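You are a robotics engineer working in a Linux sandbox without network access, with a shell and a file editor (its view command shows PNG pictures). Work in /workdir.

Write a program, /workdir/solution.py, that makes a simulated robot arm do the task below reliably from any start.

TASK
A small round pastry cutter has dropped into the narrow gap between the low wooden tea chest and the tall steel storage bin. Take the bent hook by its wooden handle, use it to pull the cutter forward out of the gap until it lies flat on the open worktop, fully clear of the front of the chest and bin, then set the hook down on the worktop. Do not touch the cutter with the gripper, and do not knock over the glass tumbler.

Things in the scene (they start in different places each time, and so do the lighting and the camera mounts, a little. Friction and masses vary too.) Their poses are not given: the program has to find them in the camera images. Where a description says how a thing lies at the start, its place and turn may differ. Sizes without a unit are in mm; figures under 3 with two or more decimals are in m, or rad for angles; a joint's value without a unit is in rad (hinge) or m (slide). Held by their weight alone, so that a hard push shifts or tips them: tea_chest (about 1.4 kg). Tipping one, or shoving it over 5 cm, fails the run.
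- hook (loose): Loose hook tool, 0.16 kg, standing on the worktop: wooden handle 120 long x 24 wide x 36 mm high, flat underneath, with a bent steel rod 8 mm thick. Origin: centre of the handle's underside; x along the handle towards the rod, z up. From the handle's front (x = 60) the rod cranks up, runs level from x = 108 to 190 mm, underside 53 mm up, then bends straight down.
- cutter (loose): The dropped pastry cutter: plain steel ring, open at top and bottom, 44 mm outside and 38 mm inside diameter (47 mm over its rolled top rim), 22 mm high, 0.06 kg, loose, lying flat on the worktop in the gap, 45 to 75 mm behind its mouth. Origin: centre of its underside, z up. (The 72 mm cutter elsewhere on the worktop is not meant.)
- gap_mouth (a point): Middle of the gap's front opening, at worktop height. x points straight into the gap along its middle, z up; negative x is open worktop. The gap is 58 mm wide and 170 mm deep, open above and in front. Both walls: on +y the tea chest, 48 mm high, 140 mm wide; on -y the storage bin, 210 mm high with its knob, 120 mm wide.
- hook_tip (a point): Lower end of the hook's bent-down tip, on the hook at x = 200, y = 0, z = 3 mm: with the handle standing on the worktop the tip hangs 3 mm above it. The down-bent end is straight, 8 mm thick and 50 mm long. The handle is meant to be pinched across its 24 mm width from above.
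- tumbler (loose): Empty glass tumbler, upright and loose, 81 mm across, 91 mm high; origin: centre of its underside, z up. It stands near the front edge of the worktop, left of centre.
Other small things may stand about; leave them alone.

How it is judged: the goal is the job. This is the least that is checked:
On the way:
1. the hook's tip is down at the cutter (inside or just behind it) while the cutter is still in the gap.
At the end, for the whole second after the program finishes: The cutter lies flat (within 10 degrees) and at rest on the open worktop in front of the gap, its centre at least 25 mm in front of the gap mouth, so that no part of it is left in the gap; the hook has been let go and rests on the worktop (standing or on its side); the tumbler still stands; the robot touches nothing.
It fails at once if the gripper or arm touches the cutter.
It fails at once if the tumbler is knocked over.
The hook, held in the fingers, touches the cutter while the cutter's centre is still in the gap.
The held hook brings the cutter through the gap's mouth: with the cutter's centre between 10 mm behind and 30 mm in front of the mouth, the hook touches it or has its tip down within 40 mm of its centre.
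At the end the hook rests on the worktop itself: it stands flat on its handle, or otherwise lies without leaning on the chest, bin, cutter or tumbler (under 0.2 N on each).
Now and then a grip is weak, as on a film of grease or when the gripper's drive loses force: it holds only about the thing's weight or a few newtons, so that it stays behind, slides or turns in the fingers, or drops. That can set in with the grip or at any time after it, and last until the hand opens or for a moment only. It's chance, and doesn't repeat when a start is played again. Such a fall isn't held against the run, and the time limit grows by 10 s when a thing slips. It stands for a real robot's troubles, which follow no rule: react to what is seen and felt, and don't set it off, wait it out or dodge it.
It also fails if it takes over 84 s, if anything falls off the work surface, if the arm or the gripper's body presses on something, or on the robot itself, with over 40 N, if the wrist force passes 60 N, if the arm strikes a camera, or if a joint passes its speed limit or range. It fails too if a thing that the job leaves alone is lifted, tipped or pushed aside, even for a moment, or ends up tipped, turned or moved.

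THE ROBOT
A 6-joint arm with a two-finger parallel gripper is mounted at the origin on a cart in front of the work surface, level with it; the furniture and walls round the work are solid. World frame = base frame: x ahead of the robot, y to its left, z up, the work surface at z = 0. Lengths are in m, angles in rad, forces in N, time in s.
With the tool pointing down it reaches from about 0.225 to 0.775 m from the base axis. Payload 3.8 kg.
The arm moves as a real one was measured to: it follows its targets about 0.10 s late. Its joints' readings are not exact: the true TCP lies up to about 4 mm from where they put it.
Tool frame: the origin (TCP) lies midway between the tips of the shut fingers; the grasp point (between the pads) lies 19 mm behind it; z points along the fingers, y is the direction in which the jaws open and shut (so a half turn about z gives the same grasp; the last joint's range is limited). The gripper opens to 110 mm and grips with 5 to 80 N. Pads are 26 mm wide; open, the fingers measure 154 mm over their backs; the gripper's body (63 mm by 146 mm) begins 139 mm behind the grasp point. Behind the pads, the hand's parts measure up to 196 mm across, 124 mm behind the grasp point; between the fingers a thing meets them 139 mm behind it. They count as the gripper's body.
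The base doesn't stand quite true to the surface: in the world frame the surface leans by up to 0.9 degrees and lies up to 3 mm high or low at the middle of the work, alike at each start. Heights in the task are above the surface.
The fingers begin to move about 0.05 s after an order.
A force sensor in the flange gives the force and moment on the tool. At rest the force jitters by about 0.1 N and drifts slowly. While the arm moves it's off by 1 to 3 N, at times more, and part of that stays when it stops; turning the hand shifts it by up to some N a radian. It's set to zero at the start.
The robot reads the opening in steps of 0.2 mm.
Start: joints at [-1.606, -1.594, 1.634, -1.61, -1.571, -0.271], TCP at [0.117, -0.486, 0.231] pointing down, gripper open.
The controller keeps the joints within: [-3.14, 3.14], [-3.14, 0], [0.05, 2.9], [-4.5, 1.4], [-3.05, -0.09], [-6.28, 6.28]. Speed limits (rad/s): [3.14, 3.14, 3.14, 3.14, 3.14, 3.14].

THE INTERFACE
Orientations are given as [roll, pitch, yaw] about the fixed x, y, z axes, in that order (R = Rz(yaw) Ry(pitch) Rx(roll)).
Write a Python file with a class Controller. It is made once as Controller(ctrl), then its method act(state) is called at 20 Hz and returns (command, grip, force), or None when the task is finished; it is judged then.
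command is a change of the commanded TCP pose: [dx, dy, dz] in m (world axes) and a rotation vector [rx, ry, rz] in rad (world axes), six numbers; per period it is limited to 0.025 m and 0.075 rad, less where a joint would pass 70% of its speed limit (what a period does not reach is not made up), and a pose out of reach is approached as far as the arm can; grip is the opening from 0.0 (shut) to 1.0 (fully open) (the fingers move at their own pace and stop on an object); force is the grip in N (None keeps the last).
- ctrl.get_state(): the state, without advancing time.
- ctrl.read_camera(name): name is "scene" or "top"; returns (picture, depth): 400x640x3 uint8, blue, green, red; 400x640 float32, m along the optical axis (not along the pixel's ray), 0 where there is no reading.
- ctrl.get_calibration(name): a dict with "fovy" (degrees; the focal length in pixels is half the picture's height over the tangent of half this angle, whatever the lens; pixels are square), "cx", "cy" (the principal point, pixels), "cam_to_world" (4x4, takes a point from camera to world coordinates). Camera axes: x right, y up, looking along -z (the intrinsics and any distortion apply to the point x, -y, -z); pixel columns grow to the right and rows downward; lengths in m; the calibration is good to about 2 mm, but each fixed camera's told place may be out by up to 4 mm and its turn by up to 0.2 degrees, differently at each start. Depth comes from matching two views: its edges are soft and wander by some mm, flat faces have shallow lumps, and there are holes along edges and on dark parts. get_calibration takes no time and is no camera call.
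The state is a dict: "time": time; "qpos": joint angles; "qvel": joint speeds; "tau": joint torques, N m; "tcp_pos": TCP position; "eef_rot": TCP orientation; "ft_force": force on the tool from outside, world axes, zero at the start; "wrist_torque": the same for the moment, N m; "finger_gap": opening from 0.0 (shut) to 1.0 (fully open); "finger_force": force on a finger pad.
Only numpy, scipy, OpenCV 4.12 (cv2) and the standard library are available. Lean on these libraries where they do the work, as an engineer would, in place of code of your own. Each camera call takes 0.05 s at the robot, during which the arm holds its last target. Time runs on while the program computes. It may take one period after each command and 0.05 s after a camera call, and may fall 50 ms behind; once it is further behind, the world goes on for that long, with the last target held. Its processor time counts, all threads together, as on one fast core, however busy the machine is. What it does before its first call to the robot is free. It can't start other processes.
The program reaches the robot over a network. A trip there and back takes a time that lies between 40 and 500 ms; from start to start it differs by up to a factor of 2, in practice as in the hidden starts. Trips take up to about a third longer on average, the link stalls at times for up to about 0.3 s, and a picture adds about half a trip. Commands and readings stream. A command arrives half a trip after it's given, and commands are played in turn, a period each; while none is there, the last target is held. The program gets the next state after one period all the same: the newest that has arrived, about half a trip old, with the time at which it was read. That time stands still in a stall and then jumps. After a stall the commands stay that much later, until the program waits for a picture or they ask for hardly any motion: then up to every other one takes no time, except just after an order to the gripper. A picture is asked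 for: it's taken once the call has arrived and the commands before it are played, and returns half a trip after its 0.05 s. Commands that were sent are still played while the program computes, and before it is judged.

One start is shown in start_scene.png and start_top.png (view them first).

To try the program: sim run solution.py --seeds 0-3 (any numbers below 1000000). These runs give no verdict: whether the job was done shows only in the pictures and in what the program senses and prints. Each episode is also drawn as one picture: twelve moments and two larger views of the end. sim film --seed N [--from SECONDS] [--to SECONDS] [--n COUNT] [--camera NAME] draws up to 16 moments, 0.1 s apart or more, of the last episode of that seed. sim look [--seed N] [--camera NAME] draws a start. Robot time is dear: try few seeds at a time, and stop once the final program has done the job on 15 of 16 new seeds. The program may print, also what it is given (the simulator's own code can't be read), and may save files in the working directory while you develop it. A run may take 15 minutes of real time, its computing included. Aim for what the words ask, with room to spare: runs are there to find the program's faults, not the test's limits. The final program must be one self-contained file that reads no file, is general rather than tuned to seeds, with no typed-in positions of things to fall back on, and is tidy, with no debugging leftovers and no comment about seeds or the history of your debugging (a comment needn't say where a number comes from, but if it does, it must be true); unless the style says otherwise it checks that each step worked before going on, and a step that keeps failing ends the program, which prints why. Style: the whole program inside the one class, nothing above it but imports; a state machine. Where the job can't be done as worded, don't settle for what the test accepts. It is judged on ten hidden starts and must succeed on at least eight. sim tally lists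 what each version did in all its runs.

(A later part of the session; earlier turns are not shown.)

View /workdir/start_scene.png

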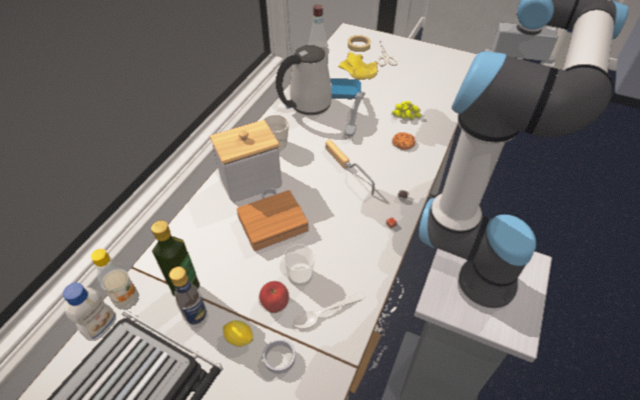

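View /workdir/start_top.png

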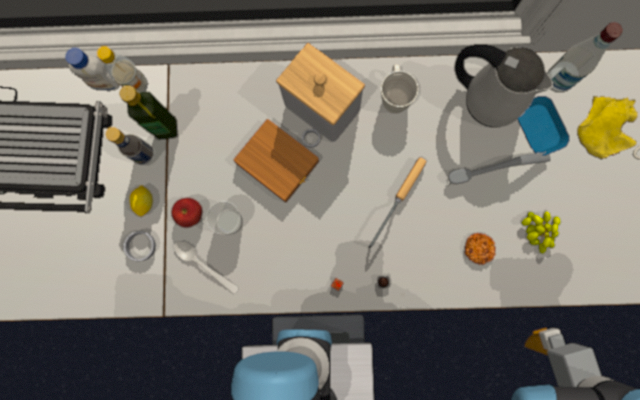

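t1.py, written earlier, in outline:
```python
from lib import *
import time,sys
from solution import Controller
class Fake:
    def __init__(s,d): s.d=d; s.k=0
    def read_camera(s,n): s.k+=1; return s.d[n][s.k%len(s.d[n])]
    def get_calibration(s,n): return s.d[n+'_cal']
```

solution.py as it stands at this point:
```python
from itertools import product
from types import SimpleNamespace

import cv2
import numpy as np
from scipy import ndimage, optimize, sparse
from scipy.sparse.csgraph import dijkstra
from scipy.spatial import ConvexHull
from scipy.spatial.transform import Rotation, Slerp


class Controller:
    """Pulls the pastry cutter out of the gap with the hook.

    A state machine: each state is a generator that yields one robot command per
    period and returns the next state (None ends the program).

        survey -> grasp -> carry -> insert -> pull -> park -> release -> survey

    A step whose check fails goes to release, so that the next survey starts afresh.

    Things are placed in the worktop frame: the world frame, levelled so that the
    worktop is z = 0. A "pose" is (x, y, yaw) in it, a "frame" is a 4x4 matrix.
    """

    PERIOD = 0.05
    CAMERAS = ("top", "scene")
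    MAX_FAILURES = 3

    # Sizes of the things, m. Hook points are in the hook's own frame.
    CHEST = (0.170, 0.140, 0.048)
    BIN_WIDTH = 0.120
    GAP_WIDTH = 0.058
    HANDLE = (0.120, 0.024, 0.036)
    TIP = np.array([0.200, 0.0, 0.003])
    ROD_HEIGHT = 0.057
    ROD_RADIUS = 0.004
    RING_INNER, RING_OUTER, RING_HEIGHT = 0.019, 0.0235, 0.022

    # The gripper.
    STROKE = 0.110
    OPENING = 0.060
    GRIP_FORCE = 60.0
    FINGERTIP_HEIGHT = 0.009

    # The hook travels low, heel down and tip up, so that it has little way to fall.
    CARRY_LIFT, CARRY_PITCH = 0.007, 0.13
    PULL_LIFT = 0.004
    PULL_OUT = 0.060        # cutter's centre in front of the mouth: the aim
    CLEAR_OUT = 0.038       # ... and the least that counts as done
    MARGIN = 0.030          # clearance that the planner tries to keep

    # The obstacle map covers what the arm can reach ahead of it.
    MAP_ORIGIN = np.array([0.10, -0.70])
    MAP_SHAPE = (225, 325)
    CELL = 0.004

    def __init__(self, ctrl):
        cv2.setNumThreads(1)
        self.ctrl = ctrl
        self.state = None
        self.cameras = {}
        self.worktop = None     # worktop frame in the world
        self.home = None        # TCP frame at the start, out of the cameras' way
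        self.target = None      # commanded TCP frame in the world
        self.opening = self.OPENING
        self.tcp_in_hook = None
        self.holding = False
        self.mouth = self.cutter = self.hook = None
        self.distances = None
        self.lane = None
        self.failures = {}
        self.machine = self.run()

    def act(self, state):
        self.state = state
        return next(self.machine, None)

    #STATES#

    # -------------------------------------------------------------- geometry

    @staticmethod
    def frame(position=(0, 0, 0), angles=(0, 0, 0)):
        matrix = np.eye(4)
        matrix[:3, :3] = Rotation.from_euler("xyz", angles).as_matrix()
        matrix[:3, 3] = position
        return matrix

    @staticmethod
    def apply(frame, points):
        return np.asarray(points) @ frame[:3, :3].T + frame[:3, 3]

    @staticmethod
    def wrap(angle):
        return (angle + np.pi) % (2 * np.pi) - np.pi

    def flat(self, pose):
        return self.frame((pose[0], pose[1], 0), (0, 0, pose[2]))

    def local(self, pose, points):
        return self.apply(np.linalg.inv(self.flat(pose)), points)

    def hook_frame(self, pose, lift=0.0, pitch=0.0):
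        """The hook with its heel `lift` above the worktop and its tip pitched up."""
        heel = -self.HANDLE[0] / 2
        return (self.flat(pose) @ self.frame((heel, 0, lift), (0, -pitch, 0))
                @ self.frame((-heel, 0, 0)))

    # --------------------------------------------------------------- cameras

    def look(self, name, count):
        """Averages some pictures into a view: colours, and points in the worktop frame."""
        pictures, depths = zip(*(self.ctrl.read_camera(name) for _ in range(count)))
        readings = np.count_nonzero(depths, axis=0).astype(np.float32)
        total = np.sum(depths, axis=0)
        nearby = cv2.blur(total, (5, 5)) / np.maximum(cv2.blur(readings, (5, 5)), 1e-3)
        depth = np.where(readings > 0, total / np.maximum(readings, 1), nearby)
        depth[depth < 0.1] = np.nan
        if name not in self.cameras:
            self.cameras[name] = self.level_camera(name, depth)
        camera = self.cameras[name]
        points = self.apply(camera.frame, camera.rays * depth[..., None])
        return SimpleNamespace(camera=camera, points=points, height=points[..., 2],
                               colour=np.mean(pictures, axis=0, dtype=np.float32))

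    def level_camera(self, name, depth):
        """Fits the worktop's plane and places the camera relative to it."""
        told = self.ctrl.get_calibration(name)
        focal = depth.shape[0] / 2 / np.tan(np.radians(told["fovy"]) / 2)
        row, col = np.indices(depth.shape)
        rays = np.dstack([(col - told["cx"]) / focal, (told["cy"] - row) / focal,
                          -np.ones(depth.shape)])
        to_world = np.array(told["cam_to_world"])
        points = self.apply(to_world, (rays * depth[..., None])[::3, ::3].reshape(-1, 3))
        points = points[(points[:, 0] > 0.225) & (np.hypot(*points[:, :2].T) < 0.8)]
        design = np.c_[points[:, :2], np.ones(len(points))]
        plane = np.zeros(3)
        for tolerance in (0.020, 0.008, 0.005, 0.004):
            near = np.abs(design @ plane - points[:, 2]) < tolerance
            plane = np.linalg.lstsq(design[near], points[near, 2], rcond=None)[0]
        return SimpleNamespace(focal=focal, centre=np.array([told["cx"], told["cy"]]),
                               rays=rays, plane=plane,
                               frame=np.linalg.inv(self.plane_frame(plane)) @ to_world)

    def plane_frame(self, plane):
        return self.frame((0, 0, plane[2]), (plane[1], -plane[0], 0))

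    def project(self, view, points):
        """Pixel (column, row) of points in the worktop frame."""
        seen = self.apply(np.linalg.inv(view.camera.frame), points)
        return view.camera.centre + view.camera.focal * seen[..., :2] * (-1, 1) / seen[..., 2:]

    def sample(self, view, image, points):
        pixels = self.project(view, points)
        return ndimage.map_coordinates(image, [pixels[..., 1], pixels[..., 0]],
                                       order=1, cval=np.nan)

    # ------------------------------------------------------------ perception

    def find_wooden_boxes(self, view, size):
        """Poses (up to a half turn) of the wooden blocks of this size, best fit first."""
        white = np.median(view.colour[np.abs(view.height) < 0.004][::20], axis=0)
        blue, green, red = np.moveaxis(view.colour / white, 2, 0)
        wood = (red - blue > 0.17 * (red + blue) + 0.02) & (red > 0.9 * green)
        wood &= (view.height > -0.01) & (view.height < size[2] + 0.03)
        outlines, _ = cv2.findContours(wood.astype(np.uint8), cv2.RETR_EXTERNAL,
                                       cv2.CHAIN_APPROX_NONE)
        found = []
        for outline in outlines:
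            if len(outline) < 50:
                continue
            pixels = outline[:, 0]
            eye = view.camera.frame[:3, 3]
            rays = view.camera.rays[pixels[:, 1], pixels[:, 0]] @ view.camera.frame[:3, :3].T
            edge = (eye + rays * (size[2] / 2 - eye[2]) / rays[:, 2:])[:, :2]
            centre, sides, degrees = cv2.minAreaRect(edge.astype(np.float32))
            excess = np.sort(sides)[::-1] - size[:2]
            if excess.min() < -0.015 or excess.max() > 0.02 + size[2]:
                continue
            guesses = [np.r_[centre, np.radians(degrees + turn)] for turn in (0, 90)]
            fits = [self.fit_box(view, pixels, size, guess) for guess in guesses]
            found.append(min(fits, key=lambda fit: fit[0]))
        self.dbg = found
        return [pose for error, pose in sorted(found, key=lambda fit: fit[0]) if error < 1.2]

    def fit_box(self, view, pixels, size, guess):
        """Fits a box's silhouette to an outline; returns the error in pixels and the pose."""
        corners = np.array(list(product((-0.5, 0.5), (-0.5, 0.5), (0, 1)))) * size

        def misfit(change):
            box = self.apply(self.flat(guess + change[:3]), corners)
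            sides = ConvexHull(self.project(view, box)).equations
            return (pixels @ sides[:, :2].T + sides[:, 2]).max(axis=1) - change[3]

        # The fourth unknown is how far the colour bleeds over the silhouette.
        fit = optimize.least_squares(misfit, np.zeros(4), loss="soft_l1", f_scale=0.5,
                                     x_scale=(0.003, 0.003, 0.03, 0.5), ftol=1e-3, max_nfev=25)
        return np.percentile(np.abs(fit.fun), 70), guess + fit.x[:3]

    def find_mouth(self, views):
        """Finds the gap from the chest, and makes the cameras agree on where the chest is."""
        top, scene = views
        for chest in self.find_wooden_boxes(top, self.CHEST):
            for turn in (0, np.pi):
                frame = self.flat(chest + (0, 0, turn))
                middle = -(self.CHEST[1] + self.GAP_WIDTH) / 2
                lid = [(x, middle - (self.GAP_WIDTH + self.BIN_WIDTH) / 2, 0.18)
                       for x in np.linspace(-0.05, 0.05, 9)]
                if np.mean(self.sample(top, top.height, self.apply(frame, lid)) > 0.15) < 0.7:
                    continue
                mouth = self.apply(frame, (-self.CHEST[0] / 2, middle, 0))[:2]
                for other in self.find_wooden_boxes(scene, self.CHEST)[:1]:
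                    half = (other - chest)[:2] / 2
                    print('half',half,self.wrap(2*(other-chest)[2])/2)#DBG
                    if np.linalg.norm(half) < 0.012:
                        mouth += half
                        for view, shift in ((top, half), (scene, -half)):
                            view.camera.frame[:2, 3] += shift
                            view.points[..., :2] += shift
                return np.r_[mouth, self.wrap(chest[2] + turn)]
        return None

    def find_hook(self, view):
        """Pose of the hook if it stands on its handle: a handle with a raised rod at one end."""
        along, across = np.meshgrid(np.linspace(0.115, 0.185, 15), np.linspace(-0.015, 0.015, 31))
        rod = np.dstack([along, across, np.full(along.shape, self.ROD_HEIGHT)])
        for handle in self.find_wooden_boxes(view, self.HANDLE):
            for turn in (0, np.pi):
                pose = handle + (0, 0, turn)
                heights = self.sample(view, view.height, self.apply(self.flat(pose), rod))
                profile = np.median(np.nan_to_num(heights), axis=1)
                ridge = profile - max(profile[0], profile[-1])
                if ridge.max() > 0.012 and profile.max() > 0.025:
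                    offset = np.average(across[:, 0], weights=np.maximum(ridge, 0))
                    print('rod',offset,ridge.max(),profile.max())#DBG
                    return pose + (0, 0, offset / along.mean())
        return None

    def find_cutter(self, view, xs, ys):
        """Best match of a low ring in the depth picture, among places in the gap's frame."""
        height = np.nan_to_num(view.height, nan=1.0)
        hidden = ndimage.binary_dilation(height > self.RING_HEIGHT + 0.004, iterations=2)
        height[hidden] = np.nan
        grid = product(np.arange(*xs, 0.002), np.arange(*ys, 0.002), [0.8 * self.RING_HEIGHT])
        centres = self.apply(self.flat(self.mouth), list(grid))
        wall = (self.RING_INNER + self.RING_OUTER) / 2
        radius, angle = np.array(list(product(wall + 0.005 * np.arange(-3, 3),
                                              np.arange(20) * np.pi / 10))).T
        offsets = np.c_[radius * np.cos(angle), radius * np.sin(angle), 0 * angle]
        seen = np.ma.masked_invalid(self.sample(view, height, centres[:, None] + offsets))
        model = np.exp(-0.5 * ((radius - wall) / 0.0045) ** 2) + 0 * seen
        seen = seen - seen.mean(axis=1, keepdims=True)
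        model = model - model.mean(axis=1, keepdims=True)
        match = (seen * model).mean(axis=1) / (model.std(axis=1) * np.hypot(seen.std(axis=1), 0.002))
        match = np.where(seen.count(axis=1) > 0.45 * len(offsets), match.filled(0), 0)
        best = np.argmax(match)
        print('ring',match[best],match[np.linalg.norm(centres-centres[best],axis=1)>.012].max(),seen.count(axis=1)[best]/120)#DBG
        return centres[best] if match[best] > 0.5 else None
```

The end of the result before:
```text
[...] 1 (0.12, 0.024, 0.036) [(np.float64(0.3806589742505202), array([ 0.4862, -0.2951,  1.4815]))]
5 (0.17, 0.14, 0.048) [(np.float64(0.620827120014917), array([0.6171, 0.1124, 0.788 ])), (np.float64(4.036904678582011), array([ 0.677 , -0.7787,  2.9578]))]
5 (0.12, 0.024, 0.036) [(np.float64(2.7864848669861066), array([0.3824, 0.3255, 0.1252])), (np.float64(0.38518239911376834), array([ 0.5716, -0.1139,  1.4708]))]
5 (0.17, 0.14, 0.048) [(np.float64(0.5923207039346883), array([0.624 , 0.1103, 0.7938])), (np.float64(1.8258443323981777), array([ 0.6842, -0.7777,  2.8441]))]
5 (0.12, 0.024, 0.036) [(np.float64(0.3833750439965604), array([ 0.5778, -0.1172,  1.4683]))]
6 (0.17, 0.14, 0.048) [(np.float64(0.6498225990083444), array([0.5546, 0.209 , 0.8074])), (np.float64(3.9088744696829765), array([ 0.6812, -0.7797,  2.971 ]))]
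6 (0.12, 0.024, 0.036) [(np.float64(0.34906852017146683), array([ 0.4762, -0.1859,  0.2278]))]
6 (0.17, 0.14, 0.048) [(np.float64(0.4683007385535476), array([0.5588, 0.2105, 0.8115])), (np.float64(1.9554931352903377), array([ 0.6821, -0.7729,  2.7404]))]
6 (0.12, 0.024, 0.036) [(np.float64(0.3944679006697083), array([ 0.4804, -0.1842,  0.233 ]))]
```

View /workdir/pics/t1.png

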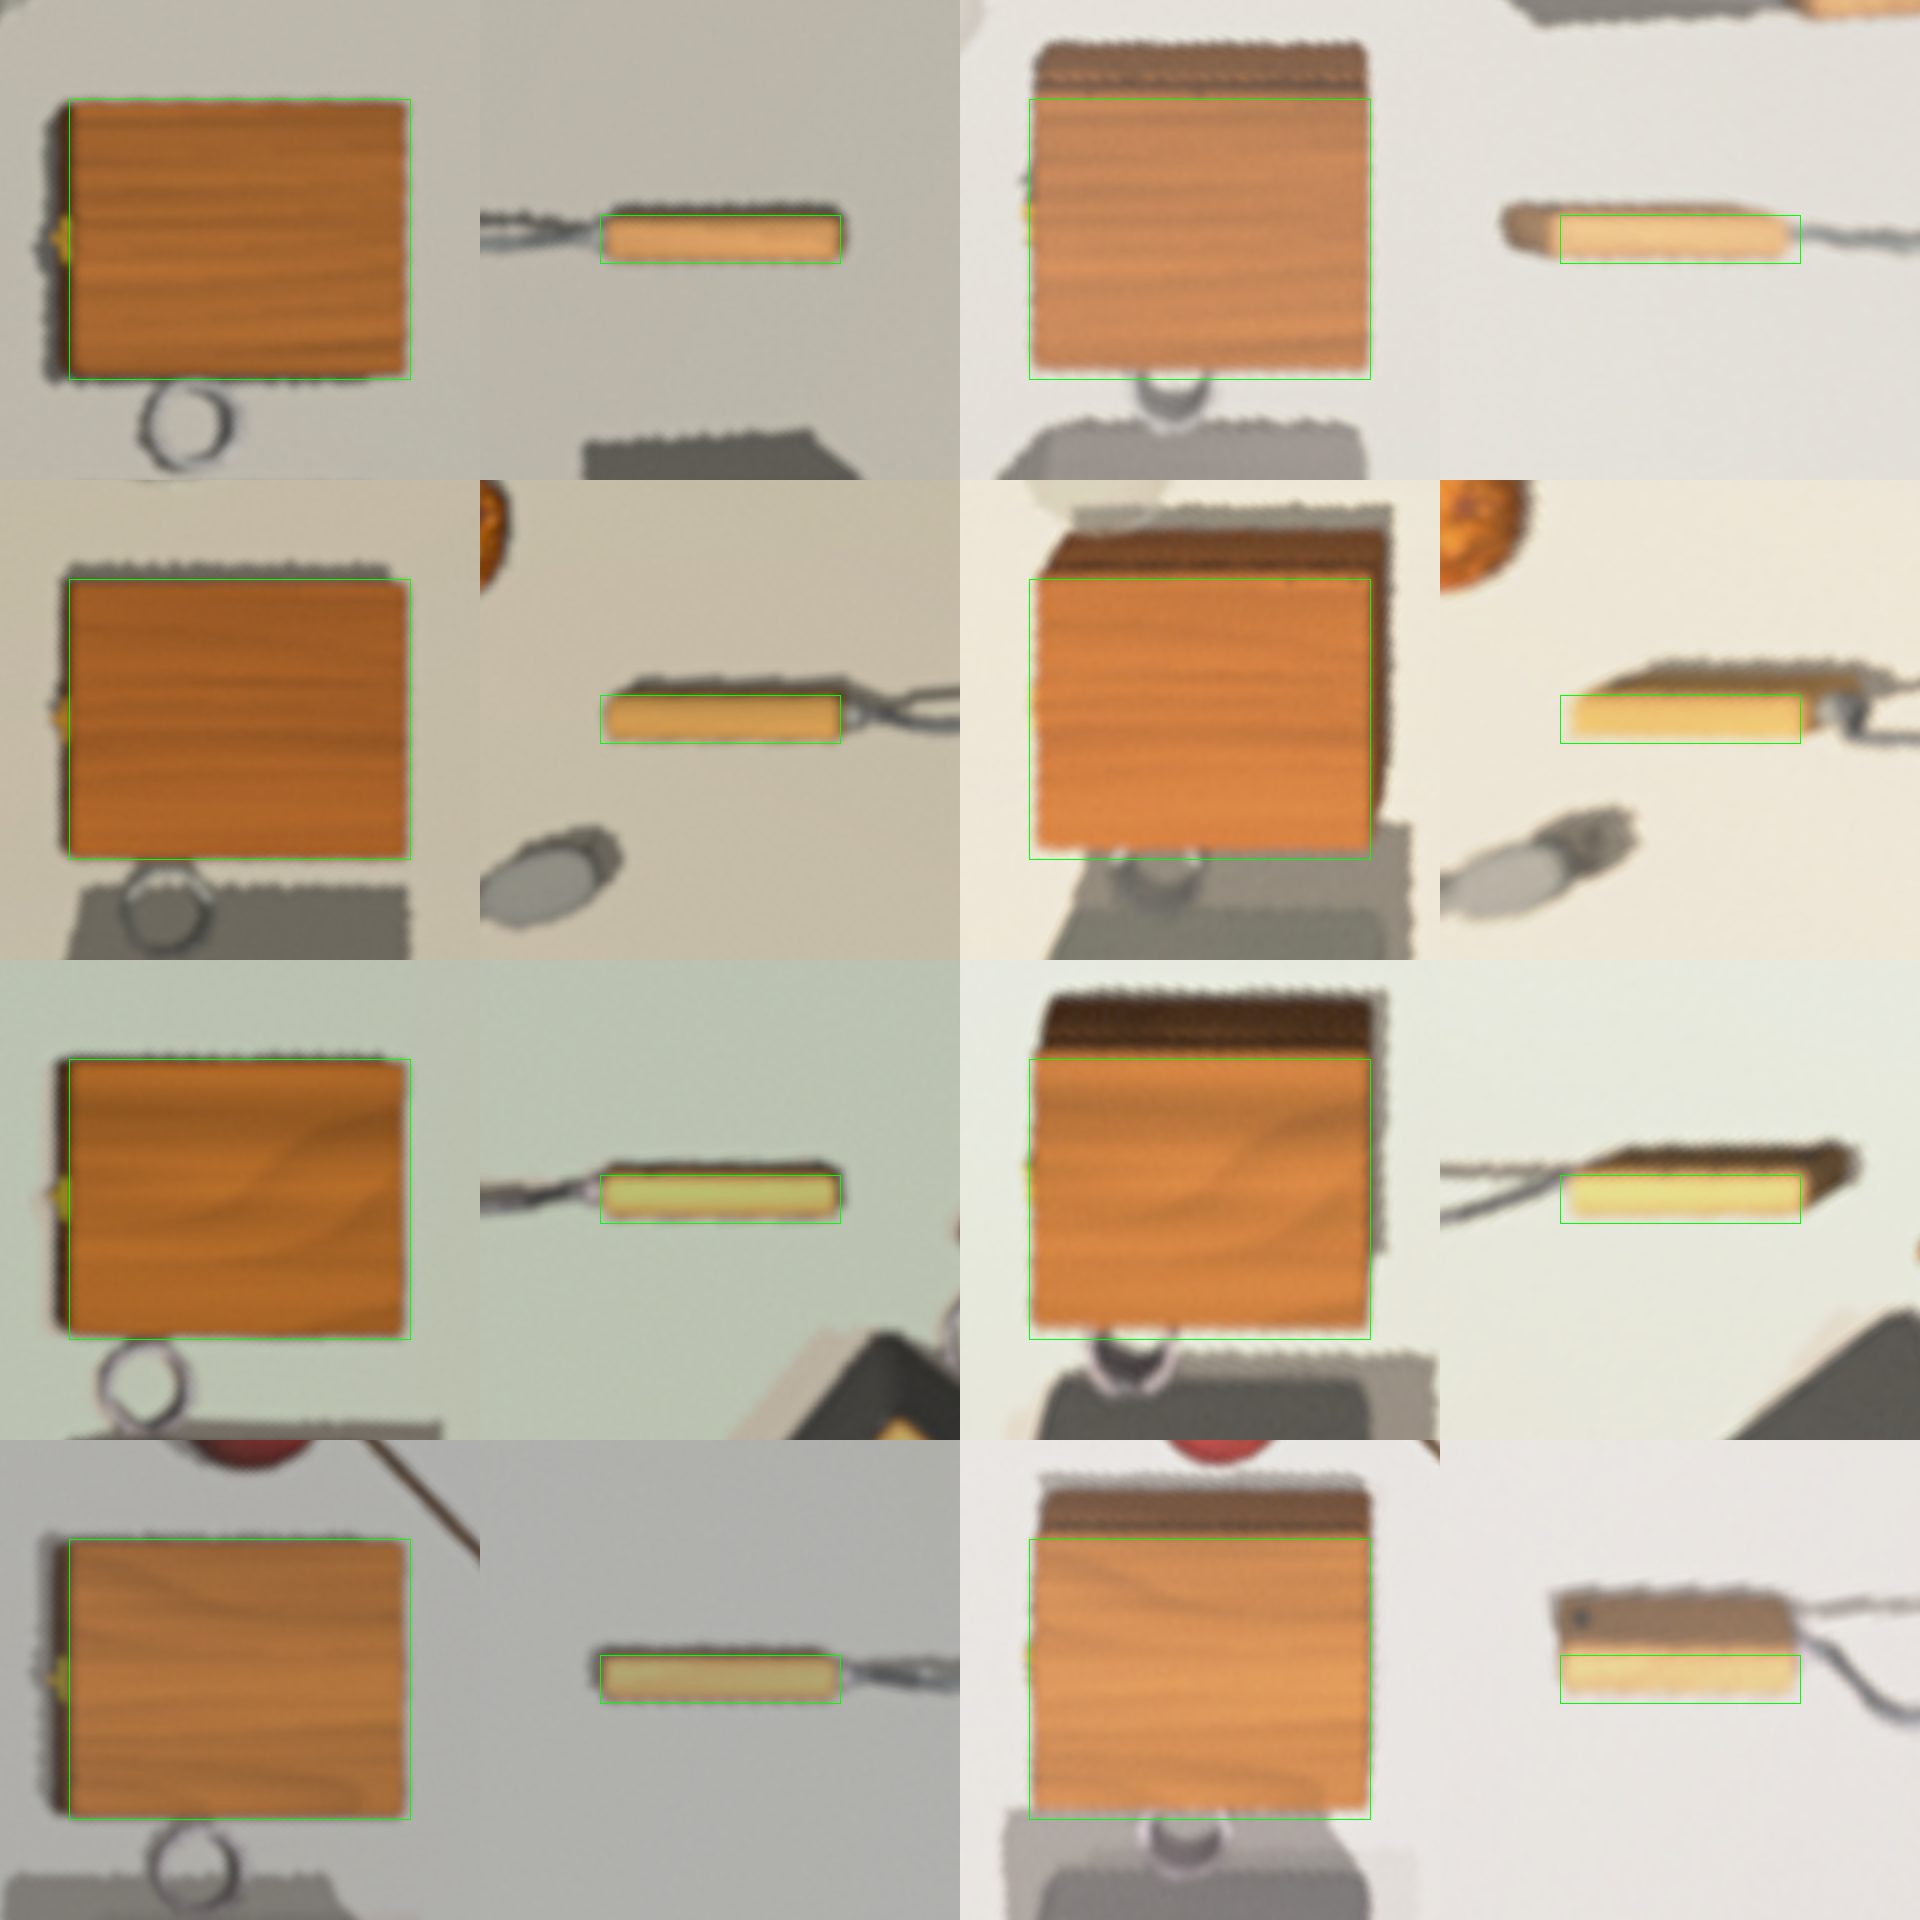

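```bash
cd /workdir; OMP_NUM_THREADS=1 python3 t1.py | sed 's/np.float64//g'
```

View /workdir/pics/t1.png

```text
--- 0
half [-0.0034  0.0005] 0.003246849312019018
rod 0.000640584620434517 0.035214064626346714 0.03732258873196791
[(0.34)]
ring 0.8254795411045337 0.33205783097559666 0.8166666666666667
[0.578  0.0282 0.7211] [ 0.5446 -0.125   5.3781] [0.072  0.004  0.0176] 0.08245707699999999 0.415019746
chest [(0.54), (3.55)]
chest [(0.6), (1.88)]
scene handle [array([-0.0001, -0.003 , -6.2839])]
--- 1
half [ 0.0027 -0.0021] -0.0008537564819319776
rod -0.001089895279452596 0.03927569387545709 0.04034709211125745
[(0.36), (2.18)]
ring 0.8143428470125788 0.3889616843802826 0.8333333333333334
[ 0.5446 -0.0051  0.9398] [ 0.4844 -0.2967  1.4656] [0.052  0.     0.0176] 0.04415828300000002 0.43666035599999997
chest [(0.58), (4.04)]
chest [(0.35), (1.82)]
scene handle [array([-0.0009,  0.0037,  0.0159])]
--- 2
half [-0.0017  0.0023] 0.00025047309052816935
rod -0.0009304972020644629 0.035641978318681405 0.040244843374548186
[(0.34)]
ring 0.812850602312076 0.34089370698566074 0.85
[0.5729 0.0177 0.7418] [ 0.439  -0.2119  7.3411] [0.062  0.002  0.0176] 0.039445385999999916 0.384888382
chest [(0.56), (3.89)]
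chest [(0.69), (2.05)]
scene handle [array([-0.0007, -0.0009, -3.1275])]
--- 3
half [ 0.0022 -0.0005] 0.0066218663259349775
rod 0.0025005445311759916 0.033889795540393536 0.0356903400528252
[(0.32)]
ring 0.7444031213101434 0.3169923208028838 0.8583333333333333
[0.5777 0.0426 0.8537] [ 0.5034 -0.2399  0.6638] [0.046  0.     0.0176] 0.0469147969999999 0.40165761999999994
chest [(0.56), (3.96)]
chest [(0.48), (1.96)]
scene handle [array([-0.0004,  0.0018,  3.129 ])]
--- 4
half [ 0.0031 -0.0006] 0.00764278599863033
rod 5.530186554419406e-05 0.03746365403891572 0.0398824637462598
[(0.36)]
ring 0.8035221029893355 0.38254676258100495 0.85
[ 0.6249 -0.0034  0.7354] [ 0.4728 -0.3123  0.0976] [ 0.062  -0.002   0.0176] 0.047520994000000094 0.31085190099999993
chest [(0.5), (4.32)]
chest [(0.62), (1.9)]
scene handle [array([ 0.0025, -0.0071,  0.0223])]
--- 5
half [ 0.0034 -0.001 ] 0.005787129954895054
rod -0.002925732409393803 0.03465266546837843 0.03557189513408118
[(2.79), (0.39)]
ring 0.7872263782294097 0.3458210668424706 0.8416666666666667
[ 0.6308 -0.0187  0.788 ] [ 0.575  -0.1149  4.5929] [0.044  0.002  0.0176] 0.03479793799999964 0.39471820300000005
chest [(0.62), (4.04)]
chest [(0.59), (1.83)]
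scene handle [array([-0.0007, -0.0013, -3.1246])]
--- 6
half [0.0021 0.0008] 0.004071337719186108
rod -0.00015596960170398478 0.036640407771951204 0.037836415952376905
[(0.35)]
ring 0.81241090462776 0.35668153288735066 0.8416666666666667
[0.5695 0.0799 0.8074] [ 0.4783 -0.1851  0.2267] [0.076  0.002  0.0176] 0.038265509000000364 0.2858624289999998
chest [(0.65), (3.91)]
chest [(0.47), (1.96)]
scene handle [array([-0.0001,  0.0001,  0.0063])]
--- 7
rod -0.0007686580267025697 0.03648895205396345 0.03744612642916434
[(0.32)]
ring 0.7830555468390984 0.3829307413048605 0.8166666666666667
[0.6155 0.0085 0.7715] [ 0.4993 -0.1155  4.0795] [0.052  0.004  0.0176] 0.03802925899999998 0.33269133199999956
chest [(0.6), (4.07)]
chest [(2.08), (1.88)]
scene handle [array([-0.0027,  0.0011, -0.0044])]
```

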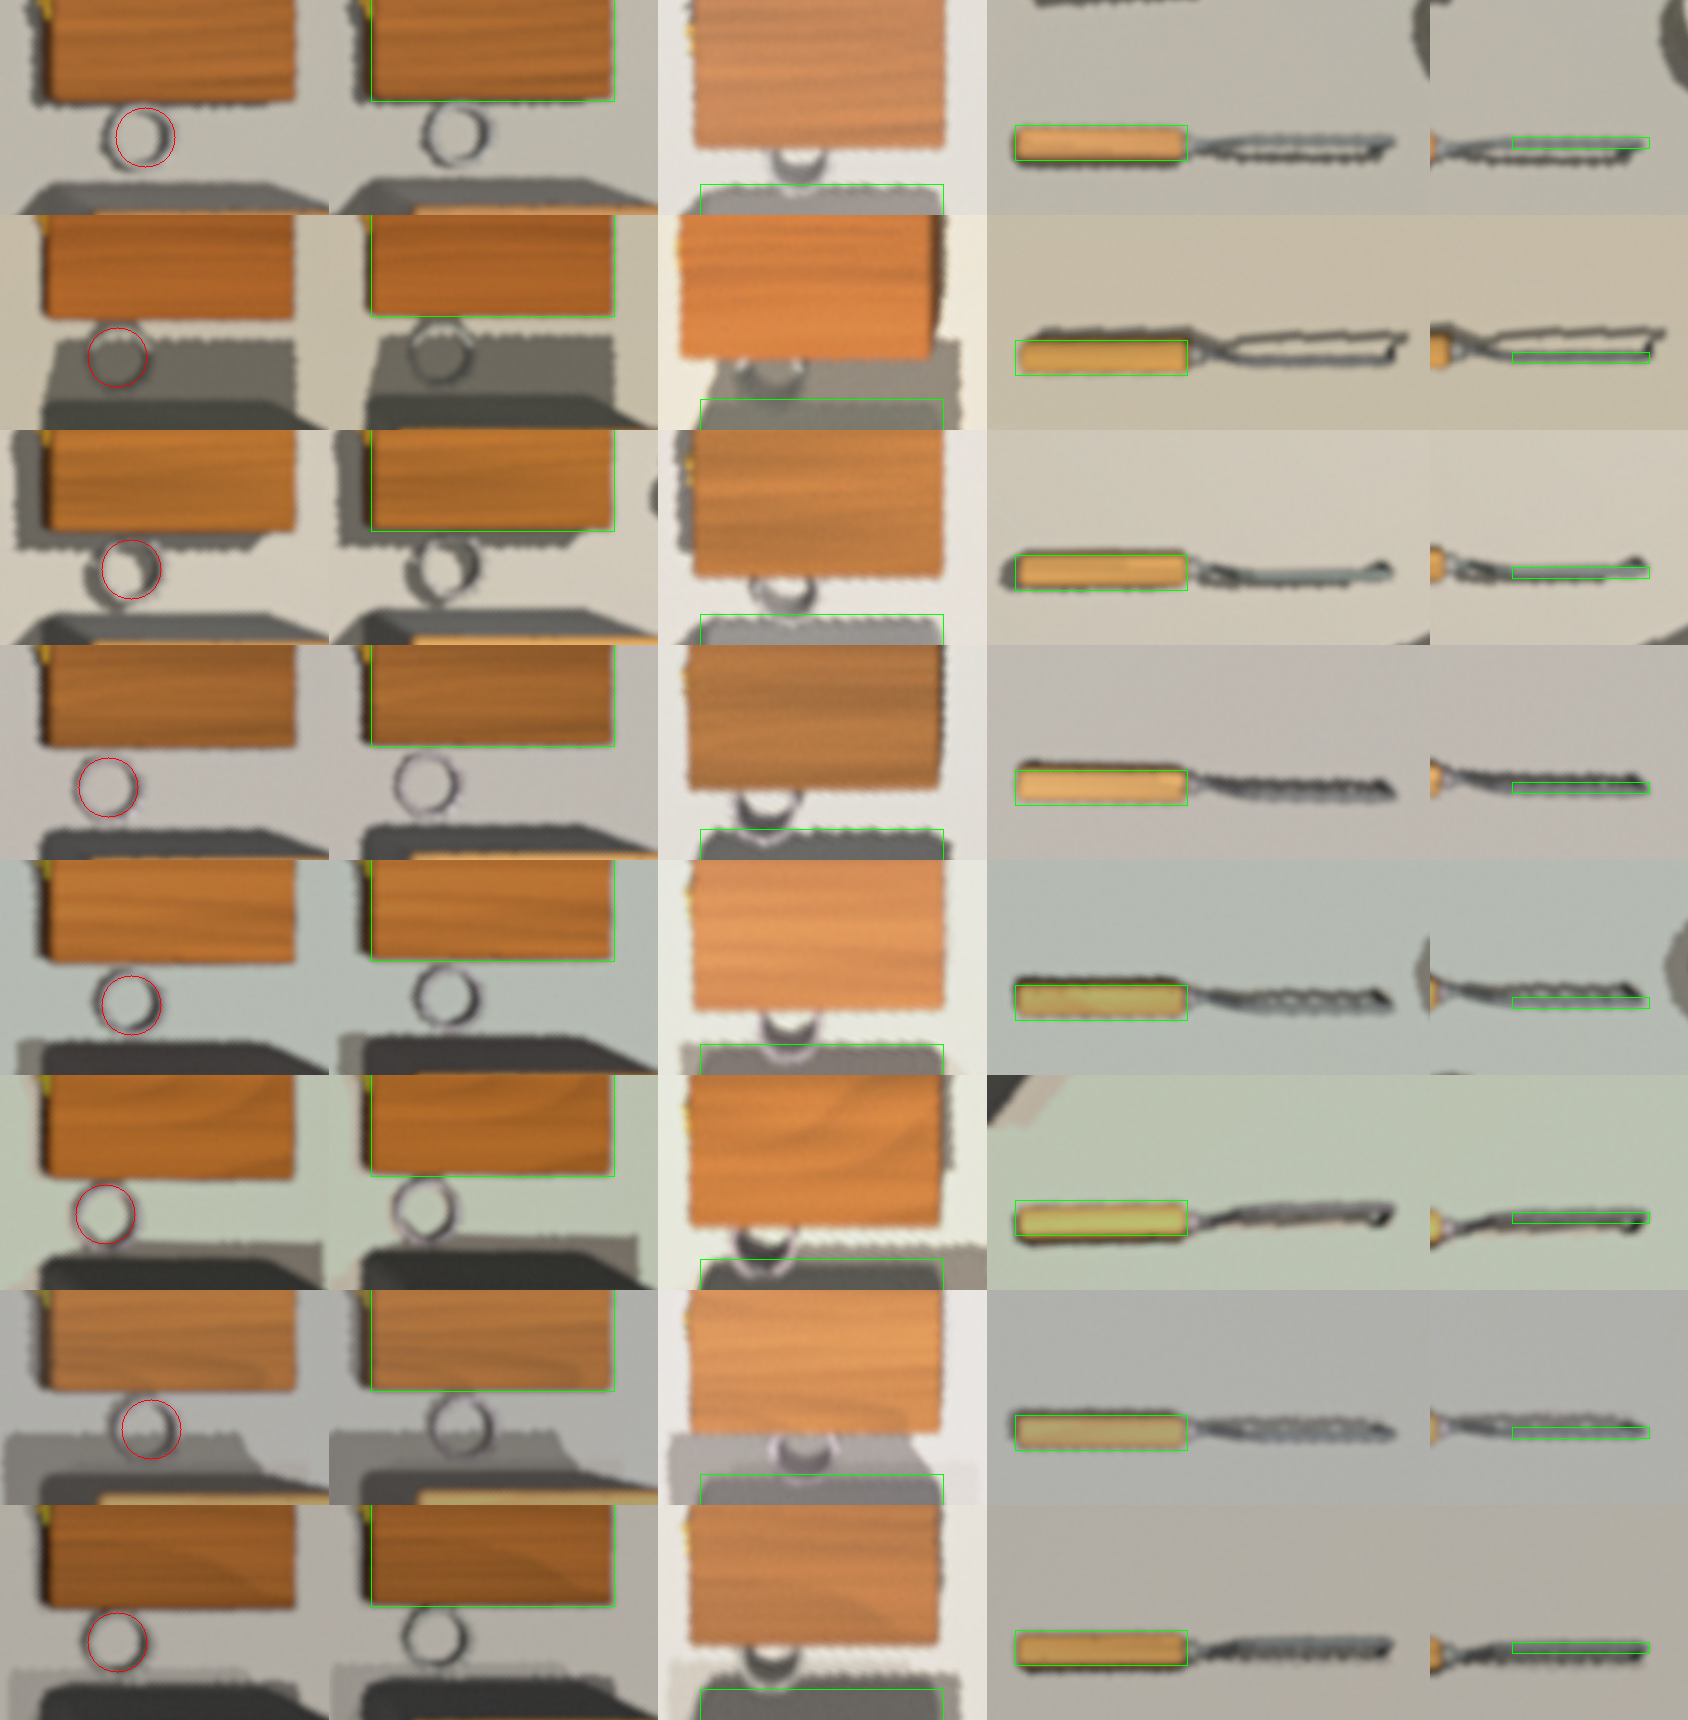

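```bash
cd /workdir; python3 - <<'E'
s=open('solution.py').read()
a=s.index('        wood = (red - blue'); b=s.index('        found = []')
s=s[:a]+'''        warmth = (red - blue - 0.02) / (red + blue + 1e-3)
        warmth *= (red > 0.9 * green) & (view.height > -0.01) & (view.height < size[2] + 0.03)
        outlines = []
        for least in (0.17, 0.11):      # glare makes wood paler
            outlines += cv2.findContours(np.uint8(warmth > least), cv2.RETR_EXTERNAL,
                                         cv2.CHAIN_APPROX_NONE)[0]
'''+s[b:]
s=s.replace('''            if excess.min() < -0.015 or excess.max() > 0.02 + size[2]:''','''            if np.hypot(*centre) > 0.9 or excess.min() < -0.015 or excess.max() > 0.02 + size[2]:''')
a=s.index('                    offset = np.average'); b=s.index('        return None\n\n    def find_cutter')
s=s[:a]+'                    return pose\n'+s[b:]
s=s.replace('''    #STATES#
''','''    def run(self):
        step = self.survey
        while step is not None:
            step = yield from step()

    def retry(self, reason):
        """Counts a failed check. The hook is put down and everything is looked at again."""
        print(f"{self.state['time']:.1f} s: {reason}")
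        self.failures[reason] = self.failures.get(reason, 0) + 1
        return self.release

    # ---------------------------------------------------------------- states

    def survey(self):
        """With the arm out of the way, finds everything and decides whether the job is done."""
        yield from self.wait(self.PERIOD)
        top = self.look("top", 3)
        if self.mouth is None:
            self.mouth = self.find_mouth([top, self.look("scene", 2)])
            self.worktop = self.plane_frame(np.mean([c.plane for c in self.cameras.values()], 0))
        if self.mouth is None:
            return self.retry("the chest and the bin were not found")
        self.hook = self.find_hook(top)
        self.cutter = self.find_cutter(top, (-0.13, 0.15), (-0.06, 0.06))
        if self.cutter is None:
            return self.retry("the cutter was not found")
        out = -self.local(self.mouth, self.cutter)[0]
        if out > self.CLEAR_OUT:
            print(f"Done: the cutter lies {1000 * out:.0f} mm in front of the gap.")
            return None
        if self.hook is None:
            return self.retry("the hook was not found standing on its handle")
        self.map_obstacles(top)
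        self.lane = self.plan_lane()
        self.route = self.plan_route(self.hook, self.lane[-1])
        if self.route is None:
            return self.retry("there is no free way for the hook")
        return self.grasp

    def grasp(self):
        """Pinches the handle from above."""
        start = self.frame_yaw(self.target)
        yaw = min((0, np.pi), key=lambda turn: abs(self.wrap(self.hook[2] + turn - start - 1.0)))
        self.tcp_in_hook = self.frame((self.GRIP_X, 0, self.FINGERTIP_HEIGHT), (np.pi, 0, yaw))
        self.opening = self.OPENING
        yield from self.move([self.tcp_for(self.hook, self.TRAVEL_HEIGHT)], 0.45, 1.2, settle=False)
        yield from self.move([self.tcp_for(self.hook, 0.045)], 0.25)
        if not (yield from self.move([self.tcp_for(self.hook)], 0.05, max_force=12)):
            return self.retry("the fingers met something on the way down to the handle")
        yield from self.grip(0.0)
        if not self.has_handle():
            return self.retry("the fingers did not close on the handle")
        self.holding = True
        return self.carry

    def carry(self):
        yield from self.move_hook([self.hook], self.RAISED, 0.06)
        self.snap('lift')
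        yield from self.move_hook(self.route, self.RAISED, 0.15)
        self.snap('stage')
        return self.insert

    def insert(self):
        yield from self.move_hook(self.lane[::-1], self.RAISED, 0.10)
        self.snap('hover')
        yield from self.move_hook(self.lane[:1], self.LOWERED, 0.03)
        self.snap('down')
        return self.pull

    def pull(self):
        yield from self.move_hook(self.lane, self.LOWERED, 0.06)
        self.snap('pulled')
        return self.park

    def park(self):
        end = self.lane[-1]
        free = np.r_[self.apply(self.flat(end), (0.012, 0, 0))[:2], end[2]]
        yield from self.move_hook([free], self.LOWERED, 0.05)
        yield from self.move_hook([free], self.RAISED, 0.05)
        self.snap('unhook')
        self.cutter = self.apply(self.flat(free), self.TIP)
        rest = self.plan_rest(free)
        yield from self.move_hook(self.line(free, rest), self.RAISED, 0.10)
        self.snap('rest')
        return self.release

    def release(self):
        """Sets the hook down where it is, lets go, and takes the arm out of the cameras' way."""
        if self.holding:
            yield from self.move_hook([self.hook], (0.0, 0.0), 0.03)
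            self.holding = False
        yield from self.grip(self.OPENING)
        if not np.allclose(self.target, self.home, atol=0.01):
            above = self.target.copy()
            above[2, 3] = self.TRAVEL_HEIGHT
            yield from self.move([above], 0.25, settle=False)
            yield from self.move([self.home], 0.45, 1.2)
        for reason, count in self.failures.items():
            if count >= self.MAX_FAILURES:
                print(f"Giving up: {reason}, {count} times.")
                return None
        return self.survey

    # ---------------------------------------------------------------- motion

    def command(self, target):
        """The command that takes the commanded TCP frame to `target`."""
        turn = Rotation.from_matrix(target[:3, :3] @ self.target[:3, :3].T).as_rotvec()
        change = np.r_[target[:3, 3] - self.target[:3, 3], turn]
        self.target = target
        return change, self.opening / self.STROKE, self.GRIP_FORCE

    def tcp(self):
        return self.frame(self.state["tcp_pos"], self.state["eef_rot"])

    def tcp_for(self, pose, lift=0.0, pitch=0.0):
        return self.worktop @ self.hook_frame(pose, lift, pitch) @ self.tcp_in_hook

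    def wait(self, seconds, until=lambda: False):
        for _ in range(round(seconds / self.PERIOD)):
            yield self.command(self.target)
            if until():
                return True
        return False

    def arrived(self):
        error = self.tcp() - self.target
        return (np.linalg.norm(error[:3, 3]) < 0.0015 and np.abs(error[:3, :3]).max() < 0.005
                and np.abs(self.state["qvel"]).max() < 0.02)

    def move(self, frames, speed, turn_speed=0.9, max_force=20.0, settle=True):
        """Follows TCP frames with a smooth start and stop. False if blocked on the way."""
        frames = np.array([self.target, *frames])
        places, turns = frames[:, :3, 3], Rotation.from_matrix(frames[:, :3, :3])
        legs = np.hypot(np.linalg.norm(np.diff(places, axis=0), axis=1) / speed,
                        (turns[1:] * turns[:-1].inv()).magnitude() / turn_speed)
        times = np.r_[0, np.cumsum(legs + 1e-6)]
        ramp = np.hanning(11)
        clock = np.arange(-len(ramp) + 3, times[-1] / self.PERIOD + len(ramp) - 2) * self.PERIOD
        clock = np.convolve(clock.clip(0, times[-1]), ramp / ramp.sum(), "valid").clip(0, times[-1])
        force = np.array(self.state["ft_force"])
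        for now, turn in zip(clock, Slerp(times, turns)(clock).as_matrix()):
            if np.linalg.norm(self.state["ft_force"] - force) > max_force:
                return False
            target = np.eye(4)
            target[:3] = np.c_[turn, [np.interp(now, times, axis) for axis in places.T]]
            yield self.command(target)
        return not settle or (yield from self.wait(2.0, self.arrived))

    def move_hook(self, poses, attitude, speed):
        done = yield from self.move([self.tcp_for(pose, *attitude) for pose in poses], speed, speed / 0.17)
        self.hook = poses[-1]
        return done

    def grip(self, opening):
        self.opening = opening
        if opening > 0:
            yield from self.wait(2.5, lambda: self.state["finger_gap"] * self.STROKE > opening - 0.005)
        else:
            yield from self.wait(2.5, self.has_handle)
            yield from self.wait(0.3)

    def has_handle(self):
        return (abs(self.state["finger_gap"] * self.STROKE - self.HANDLE[1]) < 0.004
                and self.state["finger_force"] > 0.25 * self.GRIP_FORCE)

    # -------------------------------------------------------------- planning

    def map_obstacles(self, view):
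        """Distance maps to everything but the hook and the cutter, one for each of LEVELS."""
        points = view.points.reshape(-1, 3)
        smooth = cv2.medianBlur(np.nan_to_num(view.height).astype(np.float32), 3).ravel()
        x, y, z = self.local(self.hook, points).T
        hook = (x > -0.075) & (x < self.TIP[0] + 0.02) & (np.abs(y) < 0.027) & (z < 0.07)
        hook &= (x < 0.08) | (np.abs(y) < 0.017)
        cutter = (np.linalg.norm(points - self.cutter, axis=1) < 0.036) & (z < 0.026)
        cells = np.nan_to_num((points[:, :2] - self.MAP_ORIGIN) / self.CELL, nan=-1).round().astype(int)
        mapped = np.all((cells >= 0) & (cells < self.MAP_SHAPE), axis=1)

        def mark(chosen):
            grid = np.zeros(self.MAP_SHAPE, bool)
            grid[tuple(cells[mapped & chosen].T)] = True
            return grid

        # What is not seen as worktop counts as a low obstacle, so the hook stays off the edge.
        worktop = ndimage.binary_closing(mark((np.abs(smooth) < 0.012) | hook | cutter), iterations=3)
        grids = [mark((smooth > level) & ~hook & ~cutter) for level in self.LEVELS]
        grids[0] |= ~worktop
        labels, _ = ndimage.label(grids[0], np.ones((3, 3)))
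        solid = (np.bincount(labels.ravel()) >= 6)[labels]
        self.distances = np.array([self.CELL * ndimage.distance_transform_edt(~(grid & solid))
                                   for grid in grids], np.float32)

    def clearances(self, poses):
        """Room round each disc of the hook and the hand, for an array of hook poses."""
        x, y, radius, level = self.discs.T
        poses = np.asarray(poses, np.float32)[..., None]
        cos, sin = np.cos(poses[..., 2, :]), np.sin(poses[..., 2, :])
        places = poses[..., 0, :] + cos * x - sin * y, poses[..., 1, :] + sin * x + cos * y
        cells = [np.clip((place - origin) / self.CELL + 0.5, 0, size - 1).astype(np.int32)
                 for place, origin, size in zip(places, self.MAP_ORIGIN, self.MAP_SHAPE)]
        return self.distances[level.astype(int), cells[0], cells[1]] - radius

    def crowding(self, clearances):
        return (np.maximum(1 - clearances / self.MARGIN, 0) ** 2).sum(axis=-1)

    def line(self, start, end):
        length = np.linalg.norm((end - start) * (1, 1, self.LEVER))
        return np.linspace(start, end, int(length / 0.005) + 2)

    def pose_at_tip(self, tips):
        """Hook poses from (x, y, yaw) of the tip in the gap's frame."""
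        yaw = tips[:, 2] + self.mouth[2]
        places = self.apply(self.flat(self.mouth), tips * (1, 1, 0))[:, :2]
        return np.c_[places - self.TIP[0] * np.c_[np.cos(yaw), np.sin(yaw)], yaw]

    def plan_lane(self):
        """Hook poses of the pull: along the gap's middle, the handle swung clear of things."""
        x, y, _ = self.local(self.mouth, self.cutter)
        end = -self.PULL_OUT - (self.RING_INNER - self.ROD_RADIUS)
        share = np.linspace(0, 1, 25)
        lanes = []
        for first, last in product(np.linspace(-0.2, 0.2, 9), np.linspace(-0.6, 0.6, 25)):
            lane = self.pose_at_tip(np.c_[x + (end - x) * share, y * (1 - share) ** 2,
                                          first + (last - first) * share ** 2])
            cost = self.crowding(self.clearances(lane)).sum() + 30 * first ** 2 + 3 * last ** 2
            lanes.append((cost, lane))
        return min(lanes, key=lambda option: option[0])[1]

    def plan_rest(self, start):
        """A nearby pose at which the hook stands clear of the cutter and everything else."""
        options = []
        for back, side, turn in product(np.linspace(-0.06, 0.06, 5), np.linspace(-0.09, 0.09, 7),
                                        np.linspace(-0.6, 0.6, 9)):
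            pose = np.r_[self.apply(self.flat(start), (back, side, 0))[:2], start[2] + turn]
            if self.gap_to_cutter(pose) > 0.035:
                way = self.line(start, pose)
                options.append((self.crowding(self.clearances(way)).sum() + 0.02 * len(way), pose))
        return min(options, key=lambda option: option[0])[1]

    def gap_to_cutter(self, pose):
        """Distance from the hook's centre line to the cutter's rim."""
        x, y, _ = self.local(pose, self.cutter)
        return np.hypot(x - np.clip(x, -self.HANDLE[0] / 2, self.TIP[0]), y) - self.RING_OUTER

    def plan_route(self, start, goal):
        """Cheapest way between two hook poses over a grid of poses; None if there is none."""
        pitch = np.array([0.015, 0.015, 2 * np.pi / 48])
        low = np.r_[np.minimum(start, goal)[:2] - 0.15, 0]
        shape = (*((np.abs(goal - start)[:2] + 0.3) / pitch[:2] + 1).astype(int), 48)
        index = np.indices(shape).reshape(3, -1).T
        room = self.clearances(low + index * pitch)
        toll = 1 + 10 * self.crowding(room)
        nodes = np.arange(len(index))
        edges = []
        for step in list(product((-1, 0, 1), repeat=3))[:13]:
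            ahead = np.ravel_multi_index((index + step).T, shape, mode=("clip", "clip", "wrap"))
            length = np.linalg.norm(pitch * step * (1, 1, self.LEVER))
            edges.append((length * (toll + toll[ahead]), nodes, ahead))
        costs, *ends = map(np.concatenate, zip(*edges))
        first, last = (np.ravel_multi_index(((pose - low) / pitch).round().astype(int), shape, "wrap")
                       for pose in (start, goal))
        _, towards = dijkstra(sparse.csr_matrix((costs, ends)), False, last, True)
        chain = [first]
        while chain[-1] != last:
            chain.append(towards[chain[-1]])
        route = np.vstack([start, low + index[chain[1:-1]] * pitch, goal])
        route[:, 2] = np.unwrap(route[:, 2])
        route = np.vstack([self.line(*leg) for leg in zip(route, route[1:])])
        route = ndimage.gaussian_filter1d(np.pad(route, ((20, 20), (0, 0)), "reflect", reflect_type="odd"), 5, axis=0)[20:-20]
        room = self.clearances(route).min(axis=1)
        return route if room.min() > min(0.008, room[0] - 0.004) else None
''')
s=s.replace('''    CARRY_LIFT, CARRY_PITCH = 0.007, 0.13
    PULL_LIFT = 0.004
''','''    RAISED = (0.007, 0.13)  # heel's height, pitch
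    LOWERED = (0.004, 0.0)
''').replace('''    FINGERTIP_HEIGHT = 0.009
''','''    FINGERTIP_HEIGHT = 0.009
    GRIP_X = 0.030
    TRAVEL_HEIGHT = 0.24
''').replace('''    CELL = 0.004
''','''    CELL = 0.004
    LEVELS = (0.010, 0.040, 0.105)
    LEVER = 0.12
''').replace('''        self.lane = None
''','''        self.lane = self.route = None
        # Discs (x, y, radius, index of the level they must clear) that cover the hook and the hand.
        self.discs = np.array(
            [(x, 0, 0.014, 0) for x in np.linspace(-0.05, 0.05, 6)]
            + [(x, 0, 0.005, 0) for x in np.linspace(0.07, 0.20, 8)]
            + [(self.GRIP_X, y, 0.018, 0) for y in (-0.025, 0.025)]
            + [(self.GRIP_X, y, 0.022, 1) for y in (-0.04, 0.04)]
            + [(self.GRIP_X, y, 0.036, 2) for y in np.linspace(-0.064, 0.064, 5)], np.float32)
''').replace('''        self.state = state
        return''','''        self.state = state
        if self.home is None:
            self.home = self.target = self.tcp()
        return''').replace('''    def flat(self''','''    @staticmethod
    def frame_yaw(frame):
        return np.arctan2(frame[1, 0], frame[0, 0])

    def flat(self''')
open('solution.py','w').write(s)
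E
cat > t3.py <<'E'
from t1 import *
ims=[]
for i in range(8):
    c=Controller(Fake(load(i))); t=time.process_time()
    V=[c.look('top',3),c.look('scene',2)]
    c.mouth=c.find_mouth(V); c.hook=c.find_hook(V[0]); c.cutter=c.find_cutter(V[0],(-.13,.15),(-.06,.06)); t1=time.process_time()
    c.map_obstacles(V[0]); L=c.plan_lane(); R=c.plan_route(c.hook,L[-1]); t2=time.process_time()
    c.cutter=c.apply(c.flat(L[-1]),c.TIP+[.015,0,0]); rest=c.plan_rest(L[-1])
    print(i,t1-t,t2-t1,time.process_time()-t2,L[[0,-1],2]-c.mouth[2],c.clearances(L).min(),c.clearances(R).min(),c.clearances(rest).min())
    im=cv2.resize(np.uint8(255-(c.distances==0).sum(0)*70),None,fx=4,fy=4,interpolation=0); im=cv2.cvtColor(im,8)
    def dr(p,col):
        for a in([(-.06,0,0),(.2,0,0)],[(.03,-.02,0),(.03,.02,0)]):
            q=((c.apply(c.flat(p),a)[:,:2]-c.MAP_ORIGIN)*1000+2).astype(int)[:,::-1]; cv2.line(im,tuple(map(int,q[0])),tuple(map(int,q[1])),col,1)
    for p in R[::5]:dr(p,(255,0,0))
    for p in L[::4]:dr(p,(0,0,255))
    dr(rest,(0,160,0))
    ims.append(cv2.resize(im[::-1,::-1][150:800,350:1150],None,fx=.6,fy=.6,interpolation=3))
cv2.imwrite('pics/t1.png',np.vstack([np.hstack(ims[:4]),np.hstack(ims[4:])]))
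E
OMP_NUM_THREADS=1 python3 t3.py
```

View /workdir/pics/t1.png

```text
half [-0.0035  0.0005] 0.0027225692652061984
ring 0.8376399480912438 0.34568666409749194 0.8166666666666667
0 0.47120949600000006 0.1352259749999999 0.044479581000000046 [0.1 0.1] 0.015 0.029115282 0.0480967
half [ 0.0027 -0.0021] -0.000627235426680528
ring 0.8113953339478195 0.39232379677062545 0.8333333333333334
1 0.4187573600000001 0.12812776599999998 0.041726118000000145 [0.05 0.  ] 0.012888544 0.04591169 0.06875635
half [-0.002   0.0023] 0.001518591194197061
ring 0.8234829307085294 0.34281055547472417 0.8416666666666667
2 0.4300092799999997 0.12500009000000034 0.04346931399999976 [-0.05  0.15] 0.011970562 0.011492423 0.05049806
half [ 0.0021 -0.0006] 0.006231852890075773
ring 0.7451508315110635 0.34014569975005443 0.8666666666666667
3 0.4048122970000003 0.13080852600000004 0.03043676999999967 [0.05 0.  ] 0.015 0.011970562 0.051115282
half [ 0.0031 -0.0006] 0.00801702666996329
ring 0.7692686142718389 0.39534272822202615 0.8666666666666667
4 0.3438326589999998 0.12904419899999997 0.03964847400000027 [-0.05  0.  ] 0.017627418 0.011492423 0.068539105
half [ 0.0036 -0.001 ] 0.004203406065234505
ring 0.782006200295875 0.3297529188444579 0.8416666666666667
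5 0.4062872390000001 0.12561340900000006 0.041022309000000146 [0. 0.] 0.020612497 0.035199504 0.068539105
half [0.0022 0.0006] 0.000981208389913668
ring 0.8103283248922408 0.340280854235147 0.8333333333333334
6 0.37381874299999973 0.11132061800000059 0.04010311799999933 [0.2 0.6] -0.005029438 0.01933105 0.03459798
half [-0.0029  0.0013] 5.296703089907595e-06
ring 0.7697155205867179 0.34671875781643163 0.8166666666666667
7 0.3689119620000003 0.1244347320000001 0.038048118999999936 [0.1 0. ] 0.017627418 0.031878177 0.068539105
```

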